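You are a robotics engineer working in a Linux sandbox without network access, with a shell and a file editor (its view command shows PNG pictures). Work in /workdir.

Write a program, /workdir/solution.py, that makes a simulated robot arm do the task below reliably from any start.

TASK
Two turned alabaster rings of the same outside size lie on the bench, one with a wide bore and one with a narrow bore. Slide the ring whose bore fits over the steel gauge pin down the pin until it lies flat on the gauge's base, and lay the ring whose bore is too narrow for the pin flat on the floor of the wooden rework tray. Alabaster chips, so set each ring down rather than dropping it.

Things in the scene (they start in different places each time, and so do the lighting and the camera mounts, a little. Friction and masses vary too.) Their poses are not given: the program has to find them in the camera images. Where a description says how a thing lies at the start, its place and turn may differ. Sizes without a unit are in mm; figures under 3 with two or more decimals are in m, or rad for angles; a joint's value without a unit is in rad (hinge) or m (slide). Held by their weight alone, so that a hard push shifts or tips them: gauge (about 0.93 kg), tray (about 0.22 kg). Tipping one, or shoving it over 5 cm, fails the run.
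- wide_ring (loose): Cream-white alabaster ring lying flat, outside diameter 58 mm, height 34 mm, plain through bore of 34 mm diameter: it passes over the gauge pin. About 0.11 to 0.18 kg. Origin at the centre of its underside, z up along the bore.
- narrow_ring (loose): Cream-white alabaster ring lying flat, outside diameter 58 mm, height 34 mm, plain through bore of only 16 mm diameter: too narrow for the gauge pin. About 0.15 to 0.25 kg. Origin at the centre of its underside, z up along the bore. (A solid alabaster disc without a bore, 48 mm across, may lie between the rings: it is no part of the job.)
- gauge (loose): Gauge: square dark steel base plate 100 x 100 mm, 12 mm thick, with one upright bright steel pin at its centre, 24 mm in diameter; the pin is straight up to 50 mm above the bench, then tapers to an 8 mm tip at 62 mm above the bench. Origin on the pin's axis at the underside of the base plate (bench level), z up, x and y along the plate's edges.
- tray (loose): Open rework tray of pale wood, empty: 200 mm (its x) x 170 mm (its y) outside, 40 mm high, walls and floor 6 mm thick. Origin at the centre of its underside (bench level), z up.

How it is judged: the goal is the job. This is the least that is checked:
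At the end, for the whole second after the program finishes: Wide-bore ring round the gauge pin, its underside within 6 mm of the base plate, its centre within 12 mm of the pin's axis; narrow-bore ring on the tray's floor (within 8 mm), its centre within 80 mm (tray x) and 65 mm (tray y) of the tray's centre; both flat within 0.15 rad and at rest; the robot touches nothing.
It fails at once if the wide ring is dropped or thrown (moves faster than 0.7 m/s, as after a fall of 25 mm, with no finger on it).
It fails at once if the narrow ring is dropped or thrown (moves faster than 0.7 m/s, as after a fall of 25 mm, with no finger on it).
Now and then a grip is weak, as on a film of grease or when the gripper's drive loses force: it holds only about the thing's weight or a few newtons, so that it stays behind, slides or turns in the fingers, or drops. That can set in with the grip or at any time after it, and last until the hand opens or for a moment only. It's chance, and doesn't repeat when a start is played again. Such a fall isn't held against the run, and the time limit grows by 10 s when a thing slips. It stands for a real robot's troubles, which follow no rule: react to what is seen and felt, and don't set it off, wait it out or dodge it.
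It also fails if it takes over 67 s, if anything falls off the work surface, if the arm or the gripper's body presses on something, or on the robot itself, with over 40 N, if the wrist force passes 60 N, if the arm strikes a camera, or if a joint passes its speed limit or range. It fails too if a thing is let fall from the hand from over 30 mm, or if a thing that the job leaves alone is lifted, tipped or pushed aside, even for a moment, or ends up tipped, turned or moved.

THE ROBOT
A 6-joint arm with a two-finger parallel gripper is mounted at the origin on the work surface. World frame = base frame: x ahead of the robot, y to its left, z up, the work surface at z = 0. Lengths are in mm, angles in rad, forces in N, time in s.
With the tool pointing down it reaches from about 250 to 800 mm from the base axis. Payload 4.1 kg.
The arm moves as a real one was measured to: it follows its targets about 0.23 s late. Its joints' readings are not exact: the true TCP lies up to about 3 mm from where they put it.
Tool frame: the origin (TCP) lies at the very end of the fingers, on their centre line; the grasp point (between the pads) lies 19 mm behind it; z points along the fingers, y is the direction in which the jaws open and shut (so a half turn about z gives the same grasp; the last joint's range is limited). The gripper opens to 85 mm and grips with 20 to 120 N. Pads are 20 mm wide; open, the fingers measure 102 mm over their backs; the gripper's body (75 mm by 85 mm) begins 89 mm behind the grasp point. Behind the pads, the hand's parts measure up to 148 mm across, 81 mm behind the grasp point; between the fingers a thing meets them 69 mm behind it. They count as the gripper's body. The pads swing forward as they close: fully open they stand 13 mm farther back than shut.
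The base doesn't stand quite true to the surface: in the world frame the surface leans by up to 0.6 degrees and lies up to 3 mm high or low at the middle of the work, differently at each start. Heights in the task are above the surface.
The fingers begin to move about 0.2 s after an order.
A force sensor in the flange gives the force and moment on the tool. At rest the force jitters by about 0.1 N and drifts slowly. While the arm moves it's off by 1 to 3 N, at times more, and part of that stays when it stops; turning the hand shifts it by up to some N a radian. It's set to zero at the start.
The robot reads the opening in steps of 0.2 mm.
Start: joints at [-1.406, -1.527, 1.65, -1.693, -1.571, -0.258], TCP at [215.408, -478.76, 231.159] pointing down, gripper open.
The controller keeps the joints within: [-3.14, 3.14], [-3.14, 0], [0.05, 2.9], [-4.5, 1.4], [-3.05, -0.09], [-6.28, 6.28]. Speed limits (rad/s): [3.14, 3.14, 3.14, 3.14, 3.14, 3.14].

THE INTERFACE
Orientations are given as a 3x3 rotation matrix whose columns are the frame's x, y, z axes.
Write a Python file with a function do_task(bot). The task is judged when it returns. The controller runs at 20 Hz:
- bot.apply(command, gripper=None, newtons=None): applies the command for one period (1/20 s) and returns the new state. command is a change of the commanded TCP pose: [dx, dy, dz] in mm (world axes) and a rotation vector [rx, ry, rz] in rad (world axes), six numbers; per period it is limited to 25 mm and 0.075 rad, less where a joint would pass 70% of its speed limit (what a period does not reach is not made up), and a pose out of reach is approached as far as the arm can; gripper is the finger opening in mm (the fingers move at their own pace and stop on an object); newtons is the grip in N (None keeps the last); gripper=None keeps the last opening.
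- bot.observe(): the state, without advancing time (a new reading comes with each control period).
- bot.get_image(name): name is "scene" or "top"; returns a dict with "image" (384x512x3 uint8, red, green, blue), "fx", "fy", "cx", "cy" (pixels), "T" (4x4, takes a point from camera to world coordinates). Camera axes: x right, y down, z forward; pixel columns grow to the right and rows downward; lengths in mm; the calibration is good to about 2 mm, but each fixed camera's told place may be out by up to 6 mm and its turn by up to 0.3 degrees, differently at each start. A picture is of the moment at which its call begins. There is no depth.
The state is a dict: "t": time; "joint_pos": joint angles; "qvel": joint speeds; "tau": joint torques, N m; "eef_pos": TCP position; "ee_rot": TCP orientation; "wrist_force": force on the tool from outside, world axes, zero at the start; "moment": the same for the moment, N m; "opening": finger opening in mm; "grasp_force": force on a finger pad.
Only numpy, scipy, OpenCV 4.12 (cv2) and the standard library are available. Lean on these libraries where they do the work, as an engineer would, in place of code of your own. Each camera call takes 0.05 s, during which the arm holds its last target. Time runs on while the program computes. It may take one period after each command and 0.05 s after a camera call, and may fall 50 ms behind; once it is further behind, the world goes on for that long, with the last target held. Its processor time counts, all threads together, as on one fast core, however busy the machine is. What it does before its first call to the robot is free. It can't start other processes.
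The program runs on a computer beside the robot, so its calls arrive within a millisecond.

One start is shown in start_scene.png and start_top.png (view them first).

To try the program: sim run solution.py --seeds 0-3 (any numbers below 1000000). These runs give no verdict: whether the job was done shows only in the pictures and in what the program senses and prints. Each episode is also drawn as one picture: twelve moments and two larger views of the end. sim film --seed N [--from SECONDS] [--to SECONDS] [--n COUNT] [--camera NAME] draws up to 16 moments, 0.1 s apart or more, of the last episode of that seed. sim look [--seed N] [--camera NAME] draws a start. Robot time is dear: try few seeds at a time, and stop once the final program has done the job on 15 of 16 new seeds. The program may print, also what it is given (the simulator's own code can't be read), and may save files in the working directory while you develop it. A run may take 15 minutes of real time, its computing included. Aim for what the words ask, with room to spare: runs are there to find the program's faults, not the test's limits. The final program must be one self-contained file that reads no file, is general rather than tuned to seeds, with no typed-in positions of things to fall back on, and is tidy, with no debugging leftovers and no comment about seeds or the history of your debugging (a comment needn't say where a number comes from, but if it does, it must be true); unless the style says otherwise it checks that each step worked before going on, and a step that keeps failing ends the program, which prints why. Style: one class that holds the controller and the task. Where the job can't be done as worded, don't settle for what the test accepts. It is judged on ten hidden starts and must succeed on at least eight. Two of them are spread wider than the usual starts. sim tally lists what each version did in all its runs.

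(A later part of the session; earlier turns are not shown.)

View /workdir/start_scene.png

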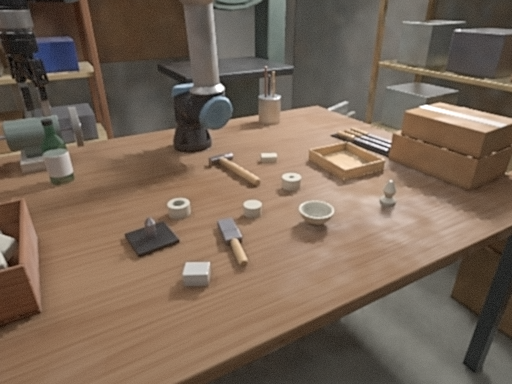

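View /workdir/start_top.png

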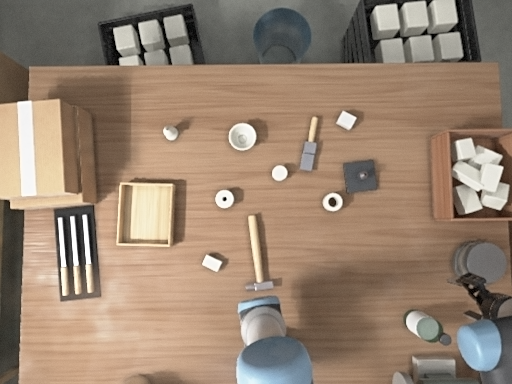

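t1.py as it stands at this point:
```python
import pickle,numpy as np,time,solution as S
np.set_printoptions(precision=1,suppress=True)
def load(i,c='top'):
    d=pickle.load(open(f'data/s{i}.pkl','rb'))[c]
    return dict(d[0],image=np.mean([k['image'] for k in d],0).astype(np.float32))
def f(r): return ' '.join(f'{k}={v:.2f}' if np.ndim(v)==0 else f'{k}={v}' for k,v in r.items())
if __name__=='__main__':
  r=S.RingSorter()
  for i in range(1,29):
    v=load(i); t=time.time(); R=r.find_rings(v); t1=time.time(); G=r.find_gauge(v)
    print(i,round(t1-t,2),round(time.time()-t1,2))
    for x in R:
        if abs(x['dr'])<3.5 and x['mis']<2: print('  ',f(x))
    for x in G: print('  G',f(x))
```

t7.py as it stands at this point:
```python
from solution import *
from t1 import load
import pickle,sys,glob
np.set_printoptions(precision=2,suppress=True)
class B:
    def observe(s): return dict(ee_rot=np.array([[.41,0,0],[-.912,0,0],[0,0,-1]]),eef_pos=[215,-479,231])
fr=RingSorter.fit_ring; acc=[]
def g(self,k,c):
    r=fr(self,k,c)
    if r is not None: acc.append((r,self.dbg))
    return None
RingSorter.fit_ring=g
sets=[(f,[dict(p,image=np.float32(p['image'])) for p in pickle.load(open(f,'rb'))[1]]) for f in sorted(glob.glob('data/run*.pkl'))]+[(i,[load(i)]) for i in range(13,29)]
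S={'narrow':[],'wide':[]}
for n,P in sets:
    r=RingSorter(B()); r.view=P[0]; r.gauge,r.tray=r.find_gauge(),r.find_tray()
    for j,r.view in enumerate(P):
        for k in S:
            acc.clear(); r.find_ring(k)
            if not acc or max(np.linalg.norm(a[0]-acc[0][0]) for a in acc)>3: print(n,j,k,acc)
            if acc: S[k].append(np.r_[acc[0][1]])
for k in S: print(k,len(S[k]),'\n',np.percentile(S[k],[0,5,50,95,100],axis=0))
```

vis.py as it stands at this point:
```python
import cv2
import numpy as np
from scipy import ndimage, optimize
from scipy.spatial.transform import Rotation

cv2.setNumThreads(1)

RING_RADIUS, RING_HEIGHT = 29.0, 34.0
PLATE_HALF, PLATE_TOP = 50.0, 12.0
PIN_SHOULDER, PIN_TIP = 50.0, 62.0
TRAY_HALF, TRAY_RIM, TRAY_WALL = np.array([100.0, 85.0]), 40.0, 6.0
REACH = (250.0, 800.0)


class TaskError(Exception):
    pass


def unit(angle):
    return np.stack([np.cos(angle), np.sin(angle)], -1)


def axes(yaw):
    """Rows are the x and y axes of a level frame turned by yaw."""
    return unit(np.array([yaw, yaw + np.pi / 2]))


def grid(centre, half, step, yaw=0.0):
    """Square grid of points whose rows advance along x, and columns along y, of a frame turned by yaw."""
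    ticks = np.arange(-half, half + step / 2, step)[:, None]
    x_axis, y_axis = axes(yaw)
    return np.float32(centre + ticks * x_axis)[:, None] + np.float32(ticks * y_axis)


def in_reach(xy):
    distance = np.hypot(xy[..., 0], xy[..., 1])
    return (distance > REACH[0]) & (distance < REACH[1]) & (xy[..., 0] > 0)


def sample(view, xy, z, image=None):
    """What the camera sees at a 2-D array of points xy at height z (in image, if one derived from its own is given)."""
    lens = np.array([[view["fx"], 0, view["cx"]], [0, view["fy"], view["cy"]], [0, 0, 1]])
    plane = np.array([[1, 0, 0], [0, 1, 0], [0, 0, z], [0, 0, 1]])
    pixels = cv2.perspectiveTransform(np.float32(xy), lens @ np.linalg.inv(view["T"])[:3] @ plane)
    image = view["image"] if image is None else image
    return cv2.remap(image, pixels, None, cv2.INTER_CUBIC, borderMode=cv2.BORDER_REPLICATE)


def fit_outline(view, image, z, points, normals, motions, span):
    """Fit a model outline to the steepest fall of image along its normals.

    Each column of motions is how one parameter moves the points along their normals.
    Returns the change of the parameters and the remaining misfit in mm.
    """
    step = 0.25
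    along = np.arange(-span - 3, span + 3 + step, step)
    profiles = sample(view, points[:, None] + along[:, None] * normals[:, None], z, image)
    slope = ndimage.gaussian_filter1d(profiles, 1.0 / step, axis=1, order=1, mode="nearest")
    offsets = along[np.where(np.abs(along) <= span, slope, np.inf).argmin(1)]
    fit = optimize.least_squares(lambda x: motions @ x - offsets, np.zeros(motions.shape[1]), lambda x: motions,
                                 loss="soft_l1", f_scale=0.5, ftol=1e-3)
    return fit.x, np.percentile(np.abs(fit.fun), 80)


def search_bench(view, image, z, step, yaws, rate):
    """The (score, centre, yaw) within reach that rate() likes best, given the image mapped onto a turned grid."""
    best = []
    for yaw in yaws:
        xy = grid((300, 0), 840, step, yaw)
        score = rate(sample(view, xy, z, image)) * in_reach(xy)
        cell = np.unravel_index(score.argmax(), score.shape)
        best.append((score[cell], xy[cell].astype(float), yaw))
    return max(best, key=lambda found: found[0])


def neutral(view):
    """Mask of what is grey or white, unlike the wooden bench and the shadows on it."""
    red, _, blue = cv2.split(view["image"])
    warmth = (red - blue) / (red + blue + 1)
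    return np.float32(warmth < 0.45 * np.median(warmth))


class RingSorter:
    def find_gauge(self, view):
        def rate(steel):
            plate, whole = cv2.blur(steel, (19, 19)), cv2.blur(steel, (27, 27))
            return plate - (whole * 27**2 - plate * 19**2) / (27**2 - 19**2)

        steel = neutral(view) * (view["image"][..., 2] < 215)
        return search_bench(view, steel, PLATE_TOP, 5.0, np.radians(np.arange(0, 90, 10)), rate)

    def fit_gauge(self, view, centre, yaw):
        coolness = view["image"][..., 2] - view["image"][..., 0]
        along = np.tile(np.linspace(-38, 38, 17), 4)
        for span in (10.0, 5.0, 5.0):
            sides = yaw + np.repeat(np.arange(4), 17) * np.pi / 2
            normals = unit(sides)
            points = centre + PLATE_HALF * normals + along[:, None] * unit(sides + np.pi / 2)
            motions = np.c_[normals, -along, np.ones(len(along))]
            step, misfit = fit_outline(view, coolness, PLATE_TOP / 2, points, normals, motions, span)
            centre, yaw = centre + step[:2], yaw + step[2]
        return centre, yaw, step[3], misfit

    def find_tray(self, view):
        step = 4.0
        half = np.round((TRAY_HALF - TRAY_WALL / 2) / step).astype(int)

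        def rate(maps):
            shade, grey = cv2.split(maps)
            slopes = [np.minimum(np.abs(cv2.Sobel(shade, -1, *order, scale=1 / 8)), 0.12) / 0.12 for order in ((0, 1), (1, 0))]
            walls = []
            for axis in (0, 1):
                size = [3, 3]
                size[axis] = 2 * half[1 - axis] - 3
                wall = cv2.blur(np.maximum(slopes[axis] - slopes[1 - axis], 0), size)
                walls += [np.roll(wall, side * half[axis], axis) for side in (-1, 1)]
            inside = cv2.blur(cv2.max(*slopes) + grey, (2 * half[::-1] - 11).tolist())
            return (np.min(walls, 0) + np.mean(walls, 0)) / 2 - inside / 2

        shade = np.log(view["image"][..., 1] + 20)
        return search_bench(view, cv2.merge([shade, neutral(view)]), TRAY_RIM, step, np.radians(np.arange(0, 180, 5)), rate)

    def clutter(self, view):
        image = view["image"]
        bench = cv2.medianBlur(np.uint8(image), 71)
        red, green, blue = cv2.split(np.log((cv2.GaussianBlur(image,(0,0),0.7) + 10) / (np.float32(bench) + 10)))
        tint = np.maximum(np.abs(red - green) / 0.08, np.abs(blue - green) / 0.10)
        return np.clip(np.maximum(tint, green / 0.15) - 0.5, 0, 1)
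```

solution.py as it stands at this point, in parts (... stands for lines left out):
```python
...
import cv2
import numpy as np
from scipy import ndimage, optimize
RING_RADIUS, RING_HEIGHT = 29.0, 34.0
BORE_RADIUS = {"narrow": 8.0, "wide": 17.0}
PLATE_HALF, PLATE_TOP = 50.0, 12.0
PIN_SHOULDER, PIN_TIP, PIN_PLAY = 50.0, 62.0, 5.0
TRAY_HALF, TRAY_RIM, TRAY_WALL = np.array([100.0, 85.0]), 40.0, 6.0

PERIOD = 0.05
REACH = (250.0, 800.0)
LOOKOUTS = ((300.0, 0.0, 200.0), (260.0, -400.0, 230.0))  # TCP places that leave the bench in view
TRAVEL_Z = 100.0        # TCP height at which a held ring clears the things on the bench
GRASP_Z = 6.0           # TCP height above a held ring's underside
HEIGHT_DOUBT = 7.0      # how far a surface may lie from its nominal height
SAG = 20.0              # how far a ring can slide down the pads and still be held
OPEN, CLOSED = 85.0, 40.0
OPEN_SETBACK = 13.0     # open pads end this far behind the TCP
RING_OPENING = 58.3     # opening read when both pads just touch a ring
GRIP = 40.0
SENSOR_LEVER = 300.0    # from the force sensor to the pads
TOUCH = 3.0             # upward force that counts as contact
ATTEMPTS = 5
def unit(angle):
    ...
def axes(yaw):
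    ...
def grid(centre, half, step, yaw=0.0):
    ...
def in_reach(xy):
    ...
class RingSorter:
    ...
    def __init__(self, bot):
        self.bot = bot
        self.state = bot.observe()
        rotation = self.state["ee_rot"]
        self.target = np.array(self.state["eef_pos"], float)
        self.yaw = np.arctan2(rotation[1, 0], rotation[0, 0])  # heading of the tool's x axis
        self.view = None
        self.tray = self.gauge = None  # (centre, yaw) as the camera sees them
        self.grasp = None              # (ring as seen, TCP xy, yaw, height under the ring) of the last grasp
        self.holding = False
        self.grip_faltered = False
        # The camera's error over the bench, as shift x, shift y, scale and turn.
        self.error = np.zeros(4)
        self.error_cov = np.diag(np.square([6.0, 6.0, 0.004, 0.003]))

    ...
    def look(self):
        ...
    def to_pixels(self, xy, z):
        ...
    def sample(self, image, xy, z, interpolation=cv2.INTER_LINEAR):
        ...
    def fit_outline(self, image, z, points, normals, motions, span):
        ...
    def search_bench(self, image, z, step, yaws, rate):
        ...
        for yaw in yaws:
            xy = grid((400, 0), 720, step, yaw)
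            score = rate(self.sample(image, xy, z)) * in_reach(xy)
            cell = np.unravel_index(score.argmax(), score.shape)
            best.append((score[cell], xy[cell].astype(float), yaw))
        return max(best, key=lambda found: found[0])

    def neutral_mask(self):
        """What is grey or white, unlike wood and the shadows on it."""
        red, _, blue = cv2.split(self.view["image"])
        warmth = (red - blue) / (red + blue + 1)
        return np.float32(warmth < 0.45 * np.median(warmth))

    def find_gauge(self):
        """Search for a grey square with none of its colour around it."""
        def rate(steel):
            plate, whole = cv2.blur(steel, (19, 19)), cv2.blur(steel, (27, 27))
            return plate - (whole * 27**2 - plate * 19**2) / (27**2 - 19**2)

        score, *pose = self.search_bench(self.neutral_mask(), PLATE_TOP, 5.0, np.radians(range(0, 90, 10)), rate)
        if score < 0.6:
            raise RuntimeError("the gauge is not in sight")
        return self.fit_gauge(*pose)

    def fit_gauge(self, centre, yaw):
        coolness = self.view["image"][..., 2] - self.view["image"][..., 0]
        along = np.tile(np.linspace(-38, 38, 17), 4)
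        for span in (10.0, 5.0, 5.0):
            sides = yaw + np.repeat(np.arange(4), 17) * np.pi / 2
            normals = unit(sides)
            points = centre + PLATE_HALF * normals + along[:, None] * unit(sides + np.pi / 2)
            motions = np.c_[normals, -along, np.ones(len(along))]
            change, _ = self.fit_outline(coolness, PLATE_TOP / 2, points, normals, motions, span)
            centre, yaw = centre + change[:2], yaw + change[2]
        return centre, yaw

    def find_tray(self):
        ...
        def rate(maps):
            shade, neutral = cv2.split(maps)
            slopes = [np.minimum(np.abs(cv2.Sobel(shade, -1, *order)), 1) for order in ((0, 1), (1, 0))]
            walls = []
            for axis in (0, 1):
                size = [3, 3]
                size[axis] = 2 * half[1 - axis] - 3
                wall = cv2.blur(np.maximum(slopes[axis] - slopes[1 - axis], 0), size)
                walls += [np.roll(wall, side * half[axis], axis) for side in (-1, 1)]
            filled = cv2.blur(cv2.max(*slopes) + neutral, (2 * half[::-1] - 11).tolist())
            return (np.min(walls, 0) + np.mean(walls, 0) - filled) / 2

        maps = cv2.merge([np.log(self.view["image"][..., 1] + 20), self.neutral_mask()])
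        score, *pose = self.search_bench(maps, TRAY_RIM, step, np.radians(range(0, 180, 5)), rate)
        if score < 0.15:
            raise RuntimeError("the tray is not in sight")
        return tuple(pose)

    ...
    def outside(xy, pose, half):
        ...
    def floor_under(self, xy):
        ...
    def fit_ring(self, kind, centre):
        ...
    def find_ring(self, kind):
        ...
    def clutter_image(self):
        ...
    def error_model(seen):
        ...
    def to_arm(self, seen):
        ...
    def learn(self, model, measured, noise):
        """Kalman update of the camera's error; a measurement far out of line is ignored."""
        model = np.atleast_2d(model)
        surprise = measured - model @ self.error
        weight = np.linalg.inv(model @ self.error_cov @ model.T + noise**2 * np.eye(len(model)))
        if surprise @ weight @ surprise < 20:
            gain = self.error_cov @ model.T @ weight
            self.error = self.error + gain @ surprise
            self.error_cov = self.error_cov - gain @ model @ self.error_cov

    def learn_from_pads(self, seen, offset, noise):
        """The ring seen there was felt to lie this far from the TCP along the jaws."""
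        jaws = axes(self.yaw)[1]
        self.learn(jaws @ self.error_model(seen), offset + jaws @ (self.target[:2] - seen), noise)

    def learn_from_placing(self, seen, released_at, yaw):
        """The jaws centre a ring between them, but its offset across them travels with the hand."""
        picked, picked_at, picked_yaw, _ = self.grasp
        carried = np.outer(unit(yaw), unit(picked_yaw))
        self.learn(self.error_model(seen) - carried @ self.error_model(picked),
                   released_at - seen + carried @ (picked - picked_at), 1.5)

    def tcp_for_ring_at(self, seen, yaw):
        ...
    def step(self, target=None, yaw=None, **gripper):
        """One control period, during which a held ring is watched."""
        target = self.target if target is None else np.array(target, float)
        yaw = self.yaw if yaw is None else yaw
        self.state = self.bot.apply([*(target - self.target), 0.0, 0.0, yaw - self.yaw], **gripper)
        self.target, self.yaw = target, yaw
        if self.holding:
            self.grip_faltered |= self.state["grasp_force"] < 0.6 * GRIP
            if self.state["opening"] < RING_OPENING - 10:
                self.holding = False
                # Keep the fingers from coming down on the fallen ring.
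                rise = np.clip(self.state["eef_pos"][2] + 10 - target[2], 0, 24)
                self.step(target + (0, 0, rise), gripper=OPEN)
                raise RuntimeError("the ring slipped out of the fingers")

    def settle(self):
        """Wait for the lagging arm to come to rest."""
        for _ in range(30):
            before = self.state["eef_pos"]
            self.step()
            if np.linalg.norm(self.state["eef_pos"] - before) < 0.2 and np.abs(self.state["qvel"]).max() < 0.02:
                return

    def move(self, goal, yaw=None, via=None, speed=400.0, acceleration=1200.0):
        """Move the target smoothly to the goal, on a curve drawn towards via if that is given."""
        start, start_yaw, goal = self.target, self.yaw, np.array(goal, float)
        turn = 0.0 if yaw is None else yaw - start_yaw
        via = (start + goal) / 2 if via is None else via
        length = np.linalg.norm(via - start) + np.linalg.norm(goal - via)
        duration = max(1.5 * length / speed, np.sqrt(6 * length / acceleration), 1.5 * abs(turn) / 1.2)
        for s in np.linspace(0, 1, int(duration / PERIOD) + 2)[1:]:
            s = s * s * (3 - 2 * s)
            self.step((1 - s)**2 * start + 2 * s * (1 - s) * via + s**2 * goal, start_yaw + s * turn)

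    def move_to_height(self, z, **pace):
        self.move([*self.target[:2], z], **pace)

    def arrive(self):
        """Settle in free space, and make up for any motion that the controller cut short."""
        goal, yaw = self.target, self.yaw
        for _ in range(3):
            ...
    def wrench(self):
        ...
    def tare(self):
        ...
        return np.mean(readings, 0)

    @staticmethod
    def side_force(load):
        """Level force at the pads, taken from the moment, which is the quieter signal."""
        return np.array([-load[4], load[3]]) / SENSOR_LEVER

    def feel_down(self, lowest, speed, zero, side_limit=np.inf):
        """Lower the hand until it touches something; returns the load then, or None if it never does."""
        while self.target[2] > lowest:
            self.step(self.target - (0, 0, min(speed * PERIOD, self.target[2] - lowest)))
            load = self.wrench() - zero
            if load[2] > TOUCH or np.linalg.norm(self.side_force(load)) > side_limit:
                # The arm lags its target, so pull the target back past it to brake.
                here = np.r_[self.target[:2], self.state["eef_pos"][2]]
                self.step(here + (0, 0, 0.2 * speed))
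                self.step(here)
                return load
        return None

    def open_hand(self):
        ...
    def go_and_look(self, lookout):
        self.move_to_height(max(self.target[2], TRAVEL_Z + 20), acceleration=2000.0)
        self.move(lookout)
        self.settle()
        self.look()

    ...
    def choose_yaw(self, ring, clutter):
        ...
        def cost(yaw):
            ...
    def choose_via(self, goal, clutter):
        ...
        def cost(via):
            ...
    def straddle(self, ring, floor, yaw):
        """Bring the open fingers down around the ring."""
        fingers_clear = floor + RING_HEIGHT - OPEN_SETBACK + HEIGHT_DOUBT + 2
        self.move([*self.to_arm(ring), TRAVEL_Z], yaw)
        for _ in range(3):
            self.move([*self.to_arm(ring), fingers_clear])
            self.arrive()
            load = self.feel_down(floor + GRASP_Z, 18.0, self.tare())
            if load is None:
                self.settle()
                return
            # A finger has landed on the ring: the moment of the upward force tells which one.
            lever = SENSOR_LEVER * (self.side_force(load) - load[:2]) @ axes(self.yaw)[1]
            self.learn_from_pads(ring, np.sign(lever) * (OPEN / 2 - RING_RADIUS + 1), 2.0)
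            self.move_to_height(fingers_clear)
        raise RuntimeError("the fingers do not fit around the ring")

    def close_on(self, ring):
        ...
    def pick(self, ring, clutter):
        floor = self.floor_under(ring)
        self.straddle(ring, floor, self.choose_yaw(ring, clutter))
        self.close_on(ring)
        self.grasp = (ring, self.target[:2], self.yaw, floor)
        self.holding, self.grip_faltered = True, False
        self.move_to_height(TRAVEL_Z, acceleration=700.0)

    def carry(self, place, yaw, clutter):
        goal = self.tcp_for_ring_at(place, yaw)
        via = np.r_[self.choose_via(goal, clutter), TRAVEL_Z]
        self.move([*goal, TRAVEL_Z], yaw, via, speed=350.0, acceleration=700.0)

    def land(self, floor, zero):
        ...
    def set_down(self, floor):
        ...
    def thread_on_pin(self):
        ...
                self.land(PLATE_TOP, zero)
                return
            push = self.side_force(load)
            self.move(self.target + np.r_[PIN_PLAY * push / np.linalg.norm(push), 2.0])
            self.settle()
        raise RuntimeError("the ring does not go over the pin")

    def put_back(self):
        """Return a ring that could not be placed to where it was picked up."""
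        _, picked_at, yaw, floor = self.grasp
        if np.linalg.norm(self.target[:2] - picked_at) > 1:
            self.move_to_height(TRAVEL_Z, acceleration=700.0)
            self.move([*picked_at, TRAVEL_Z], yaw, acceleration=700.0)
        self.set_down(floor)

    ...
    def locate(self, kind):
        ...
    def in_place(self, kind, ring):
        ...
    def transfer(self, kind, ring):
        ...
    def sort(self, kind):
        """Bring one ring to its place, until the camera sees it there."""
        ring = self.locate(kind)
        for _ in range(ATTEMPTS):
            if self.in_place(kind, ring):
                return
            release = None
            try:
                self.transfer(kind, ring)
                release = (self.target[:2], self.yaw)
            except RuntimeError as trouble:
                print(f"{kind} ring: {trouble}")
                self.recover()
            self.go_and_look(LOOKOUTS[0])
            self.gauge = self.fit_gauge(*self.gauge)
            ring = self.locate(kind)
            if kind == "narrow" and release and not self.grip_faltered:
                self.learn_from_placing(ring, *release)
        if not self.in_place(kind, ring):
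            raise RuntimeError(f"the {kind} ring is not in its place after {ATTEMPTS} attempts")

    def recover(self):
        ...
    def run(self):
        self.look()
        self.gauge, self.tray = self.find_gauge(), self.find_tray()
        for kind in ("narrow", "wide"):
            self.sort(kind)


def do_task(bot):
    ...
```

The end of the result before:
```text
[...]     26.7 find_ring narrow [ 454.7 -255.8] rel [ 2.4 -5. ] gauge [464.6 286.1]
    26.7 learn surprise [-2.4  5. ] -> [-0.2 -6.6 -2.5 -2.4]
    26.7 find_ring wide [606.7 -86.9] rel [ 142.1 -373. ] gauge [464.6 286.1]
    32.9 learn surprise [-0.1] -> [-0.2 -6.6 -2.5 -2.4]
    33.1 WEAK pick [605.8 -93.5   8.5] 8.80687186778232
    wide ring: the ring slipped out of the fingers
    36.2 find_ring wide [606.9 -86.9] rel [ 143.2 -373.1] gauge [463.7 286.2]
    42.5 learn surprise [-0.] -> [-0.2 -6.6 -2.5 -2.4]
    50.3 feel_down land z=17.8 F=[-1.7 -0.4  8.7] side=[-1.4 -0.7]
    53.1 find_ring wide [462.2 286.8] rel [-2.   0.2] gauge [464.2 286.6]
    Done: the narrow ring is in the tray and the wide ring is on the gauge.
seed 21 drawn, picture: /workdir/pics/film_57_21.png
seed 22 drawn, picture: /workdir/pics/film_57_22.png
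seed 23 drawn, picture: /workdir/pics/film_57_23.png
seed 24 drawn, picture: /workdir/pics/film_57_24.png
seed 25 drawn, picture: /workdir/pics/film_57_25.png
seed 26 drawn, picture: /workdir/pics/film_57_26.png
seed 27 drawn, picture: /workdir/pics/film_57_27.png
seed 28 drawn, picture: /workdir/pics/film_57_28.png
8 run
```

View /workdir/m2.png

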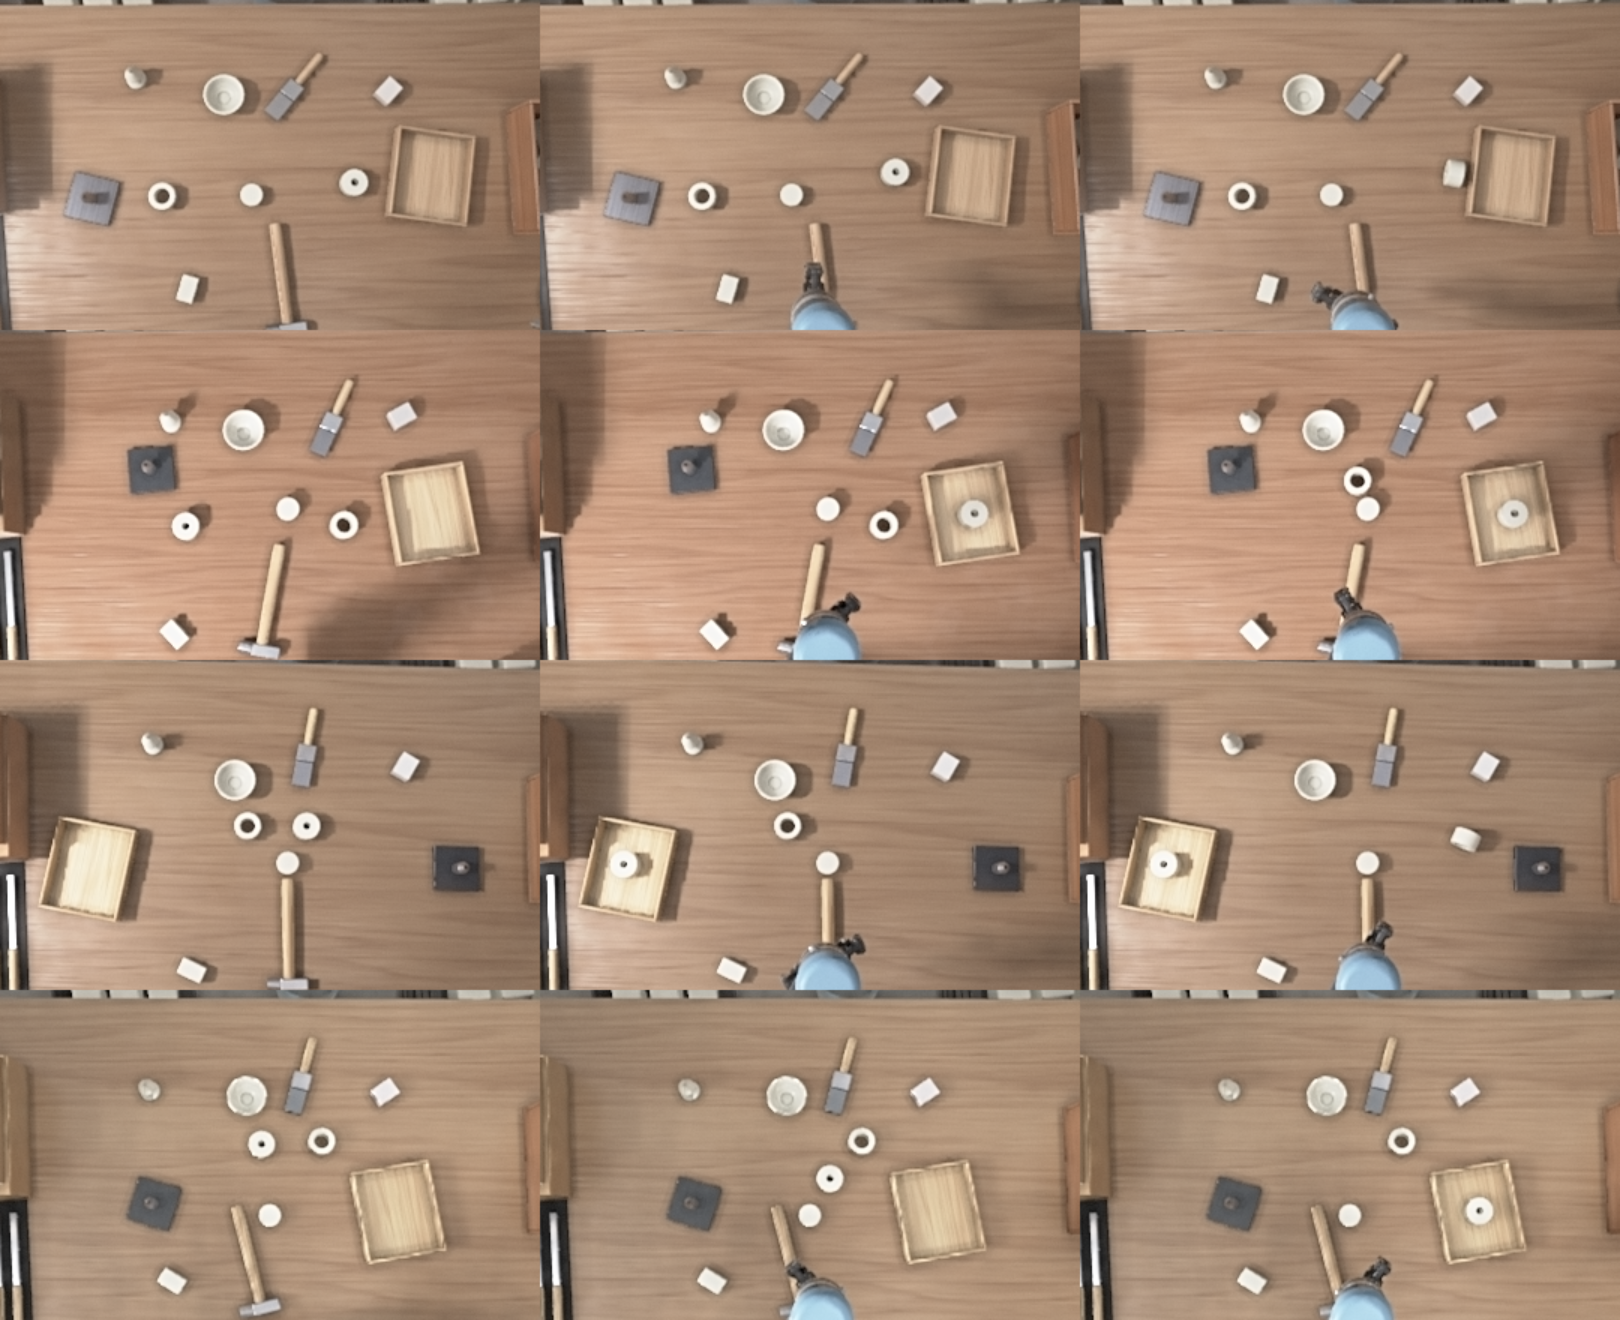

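```bash
cd /workdir; python3 - <<'E'
s=open('solution.py').read()
def rep(a,b):
    global s
    assert s.count(a)==1,a
    s=s.replace(a,b)
def between(a,b,new):
    global s
    i=s.index(a); j=s.index(b,i); s=s[:i]+new+s[j:]
between('        """Kalman update','    def learn_from_pads','''        """Kalman update of the camera's error."""
        model = np.atleast_2d(model)
        cov = self.error_cov + np.diag([0.5, 0.5, 0, 0])  # the arm's own error changes from pose to pose
        gain = cov @ model.T @ np.linalg.inv(model @ cov @ model.T + noise**2 * np.eye(len(model)))
        self.error = self.error + gain @ (measured - model @ self.error)
        self.error_cov = cov - gain @ model @ cov

''')
rep('''    def feel_down(''','''    def towards_support(self, load):
        """Direction from the TCP to where an upward force acts: the moment left after that of the level force."""
        lever = self.side_force(load) - load[:2]
        return lever / np.linalg.norm(lever)

    def feel_down(''')
between("            # A finger has landed","            self.move_to_height(fingers_clear)",'''            # A finger has landed on the ring, so the ring lies at least this far to that side.
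            side = np.sign(self.towards_support(load) @ axes(self.yaw)[1])
            self.learn_from_pads(ring, side * (OPEN / 2 - RING_RADIUS + 1), 3.0)
''')
between("    def land(","    def put_back",'''    def land(self, floor, zero, highest):
        """Lower the held ring onto a surface and let go, unless it stops more than highest above it."""
        nominal = floor + GRASP_Z
        felt = (self.feel_down(nominal + HEIGHT_DOUBT - 2, 20.0, zero) is not None
                or self.feel_down(nominal - HEIGHT_DOUBT - 3, 9.0, zero) is not None)
        # After a weak grip the ring may hang lower, or slide up the pads without being felt.
        if not self.grip_faltered:
            if not felt:
                raise RuntimeError("nothing was felt under the ring")
            if self.target[2] > nominal + highest:
                raise RuntimeError("the ring stopped short of its seat")
        self.release = None if self.grip_faltered else (self.target[:2], self.yaw)
        self.open_hand()

    def set_down(self, floor, highest=SEAT_DOUBT):
        self.move_to_height(floor + GRASP_Z + HEIGHT_DOUBT + SAG)
        self.arrive()
        self.land(floor, self.tare(), highest)

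    def thread_on_pin(self):
        """Lower the ring over the pin, stepping aside whenever it meets the pin."""
        self.move_to_height(PIN_TIP + GRASP_Z + HEIGHT_DOUBT + SAG)
        self.arrive()
        zero = self.tare()
        for _ in range(6):
            load = self.feel_down(PIN_SHOULDER + GRASP_Z - HEIGHT_DOUBT - 5, 22.0, zero, side_limit=0.6)
            if load is None:
                self.land(PLATE_TOP, zero, SEAT_DOUBT)
                return
            # The taper pushes the ring towards the pin's axis; the flat tip only holds it up.
            push = self.side_force(load)
            on_taper = np.linalg.norm(push) > 0.3 * load[2]
            aside = PIN_PLAY * push / np.linalg.norm(push) if on_taper else 2 * PIN_PLAY * self.towards_support(load)
            self.move_to_height(self.target[2] + 2)
            self.move(self.target + np.r_[aside, 0.0])
            self.settle()
        raise RuntimeError("the ring does not go over the pin")

''')
rep("        self.set_down(floor)\n","        self.set_down(floor, highest=np.inf)\n")
rep("SAG = 20.0 ","SEAT_DOUBT = 12.0       # the same for a ring carried there from another surface\nSAG = 20.0 ")
rep("        self.holding = False\n        self.grip_faltered = False\n","        self.release = None            # (TCP xy, yaw) at which a firmly held ring was last set down\n        self.holding = False\n        self.grip_faltered = False\n")
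rep("def move(self, goal, yaw=None, via=None, speed=400.0, acceleration=1200.0):","def move(self, goal, yaw=None, via=None):")
rep("        turn = 0.0 if yaw is None","        speed, acceleration = (350.0, 700.0) if self.holding else (400.0, 1400.0)\n        turn = 0.0 if yaw is None")
rep("z, **pace):\n        self.move([*self.target[:2], z], **pace)","z):\n        self.move([*self.target[:2], z])")
s=s.replace(", speed=350.0, acceleration=700.0","").replace(", acceleration=700.0","").replace(", acceleration=2000.0","")
between("            release = None","        if not self.in_place(kind, ring):\n            raise",'''            self.release = None
            try:
                self.transfer(kind, ring)
            except RuntimeError as trouble:
                print(f"{kind} ring: {trouble}")
                self.recover()
            self.go_and_look(LOOKOUTS[0])
            self.gauge = self.find_gauge()
            ring = self.locate(kind)
            if self.release:
                self.learn_from_placing(ring)
''')
rep("def learn_from_placing(self, seen, released_at, yaw):","def learn_from_placing(self, seen):")
rep("        carried = np.outer(","        released_at, yaw = self.release\n        carried = np.outer(")
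rep('''            self.sort(kind)
''','''            self.sort(kind)
        if not self.in_place("narrow", self.locate("narrow")):
            raise RuntimeError("the narrow ring has left the tray")
''')
open('solution.py','w').write(s)
E
mkdir -p looks; (for s in $(seq 100 179); do echo $s; done) | while read s; do p=$(sim look --seed $s --camera top | cut -d' ' -f2); mv $p looks/$s.png; done; ls looks | wc -l
cat > t8.py <<'E'
from solution import *
from t1 import load
import glob,pickle
np.set_printoptions(precision=2,suppress=True)
class B:
    def observe(s): return dict(ee_rot=np.array([[.41,0,0],[-.912,0,0],[0,0,-1]]),eef_pos=[215,-479,231])
sb=RingSorter.search_bench; sc=[]
def g(self,*a):
    r=sb(self,*a); sc.append(r[0])
    import solution; ir=solution.in_reach; solution.in_reach=lambda xy: ir(xy)&(np.linalg.norm(xy-r[1],axis=-1)>60)
    sc.append(sb(self,*a)[0]); solution.in_reach=ir
    return r
RingSorter.search_bench=g
v0=load(4);T=[];A=[]
for f in sorted(glob.glob('looks/*.png')):
    r=RingSorter(B()); r.view=dict(v0,image=np.float32(cv2.imread(f)[...,::-1])); sc.clear()
    try: r.gauge,r.tray=r.find_gauge(),r.find_tray()
    except RuntimeError as e: print(f,e,sc); continue
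    R=[r.find_ring(k) for k in('narrow','wide')]; A.append(list(sc))
    if any(x is None for x in R): print(f,R); continue
    cl=r.clutter_image(); xy=grid((550,0),600,3.75)[85:-85][::-1,::-1]
    im=np.uint8(r.sample(r.view['image'],xy,25.))[...,::-1].copy()
    def pl(c,col): cv2.polylines(im,[np.int32(np.round((xy[0,0]-c)[:,::-1]/3.75))],False,col)
    for ring,g_,col in zip(R,(r.tray[0],r.gauge[0]),((0,0,255),(255,0,0))):
        y=r.choose_yaw(ring,cl)
        for s in(1,-1): pl(ring+np.array([[11,42*s],[11,52*s],[-11,52*s],[-11,42*s],[11,42*s]])@axes(y),col)
        r.target=np.r_[ring,0]; via=r.choose_via(g_,cl); s=np.linspace(0,1,20)[:,None]
        pl((1-s)**2*ring+2*s*(1-s)*via+s*s*g_,(0,255,0))
    cv2.putText(im,f[6:9],(2,12),0,.4,(255,255,255));T.append(im)
print(np.min(A,0),np.max(A,0))
while len(T)%40: T.append(T[0]*0)
for k in (0,1): cv2.imwrite(f'm{k+1}.png',np.vstack([np.hstack(T[i:i+5]) for i in range(40*k,40*k+40,5)]))
A=[]
for f in glob.glob('data/run*.pkl'):
    P=pickle.load(open(f,'rb'))[1]; r.view=dict(P[-1],image=np.float32(P[-1]['image'])); sc.clear(); r.find_gauge(); A.append(list(sc))
print('gauge with ring',np.min(A,0),np.max(A,0))
E
python3 t8.py
```

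View /workdir/m1.png

View /workdir/m2.png

```text
80
[0.75 0.71 0.29 0.09] [0.95 0.8  0.66 0.2 ]
gauge with ring [0.83 0.71] [0.95 0.75]
```

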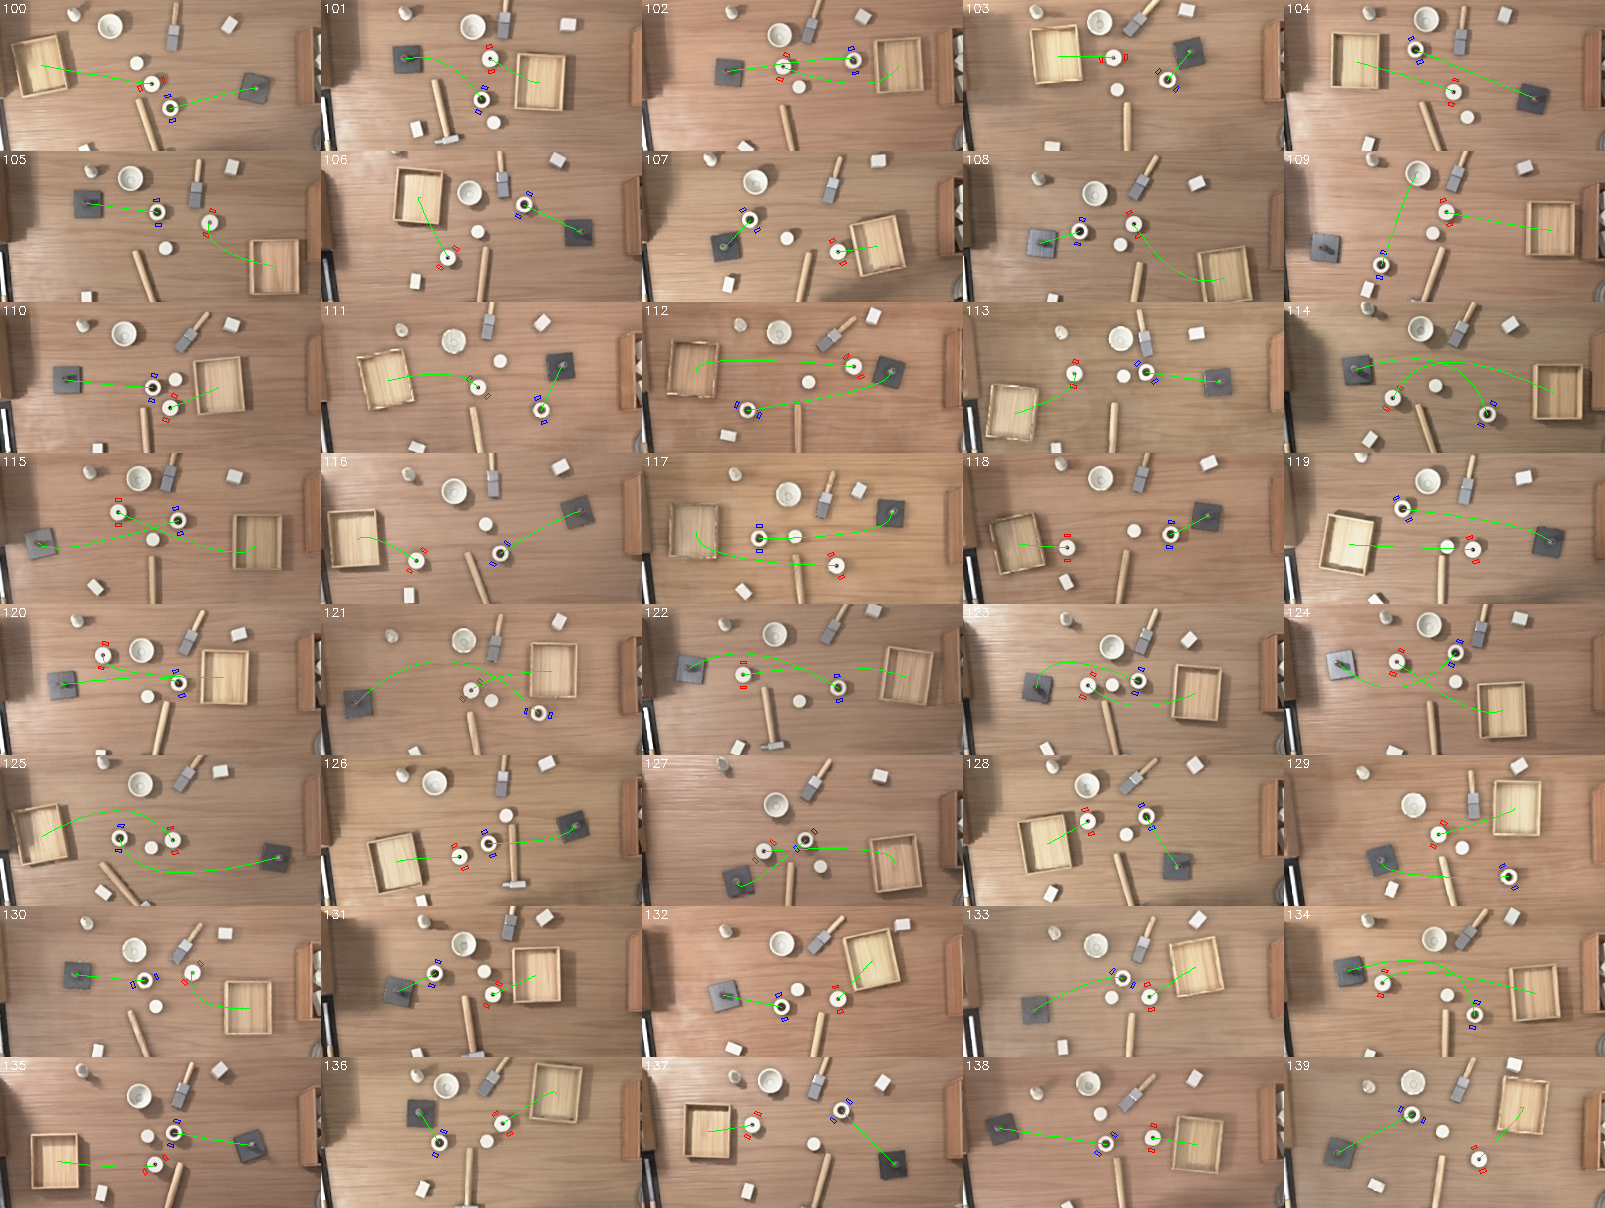

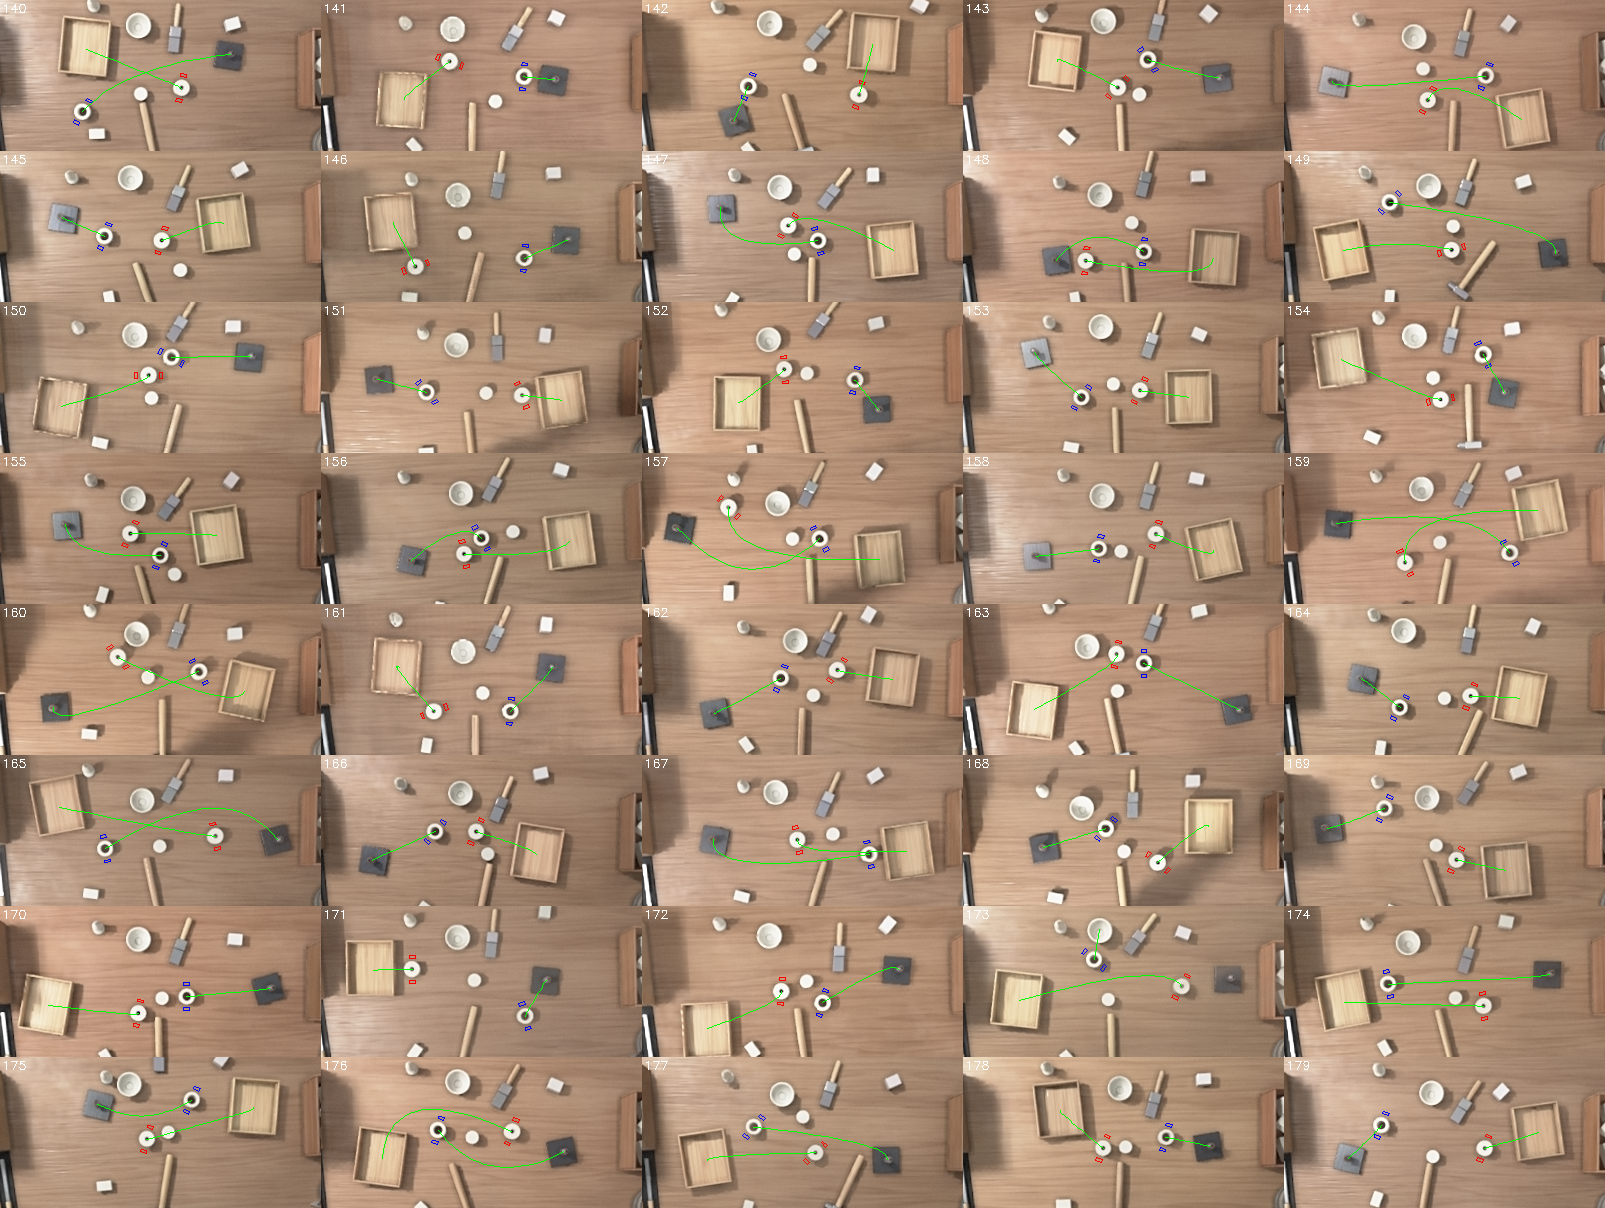

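```bash
cd /workdir; python3 - <<'E'
s=open('solution.py').read()
def between(a,b,new):
    global s
    i=s.index(a); j=s.index(b,i); s=s[:i]+new+s[j:]
between("    def neutral_mask","    def fit_gauge",'''    def greyness(self):
        """1 for what is grey or white, falling to 0 for wood and the shadows on it."""
        red, _, blue = cv2.split(self.view["image"])
        warmth = (red - blue) / (red + blue + 1)
        return np.clip(2 - 2.5 * warmth / np.median(warmth), 0, 1)

    def find_gauge(self):
        """Search for a square that is grey right into its corners, with no grey around it."""
        def rate(grey):
            plate, whole, patch = (cv2.blur(grey, (size, size)) for size in (19, 27, 3))
            corners = np.min([np.roll(patch, (i, j), (0, 1)) for i in (-8, 8) for j in (-8, 8)], 0)
            return (plate + corners) / 2 - (whole * 27**2 - plate * 19**2) / (27**2 - 19**2)

        score, *pose = self.search_bench(self.greyness(), PLATE_TOP, 5.0, np.radians(range(0, 90, 10)), rate)
        if score < 0.5:
            raise RuntimeError("the gauge is not in sight")
        return self.fit_gauge(*pose)

''')
s=s.replace("self.neutral_mask()","self.greyness()").replace("shade, neutral = ","shade, grey = ").replace("+ neutral,","+ grey,")
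open('solution.py','w').write(s)
E
sed -i "s/^print(np.min(A,0),np.max(A,0))/print(np.percentile(A,[0,3,10,50,90,97,100],axis=0)); print(np.argsort(np.array(A)[:,0])[:4],np.argsort(np.array(A)[:,2])[:4])/" t8.py; python3 t8.py; python3 -c "
import cv2,numpy as np
cv2.imwrite('m3.png',np.hstack([cv2.imread(f'looks/{i}.png') for i in (109,173)]))"
```

View /workdir/m3.png

```text
[[0.58 0.37 0.17 0.09]
 [0.65 0.38 0.23 0.1 ]
 [0.71 0.39 0.33 0.11]
 [0.77 0.41 0.47 0.14]
 [0.82 0.45 0.58 0.17]
 [0.84 0.45 0.61 0.2 ]
 [0.86 0.47 0.62 0.2 ]]
[24  9 45 58] [70 19 63 17]
gauge with ring [0.67 0.37] [0.83 0.46]
```

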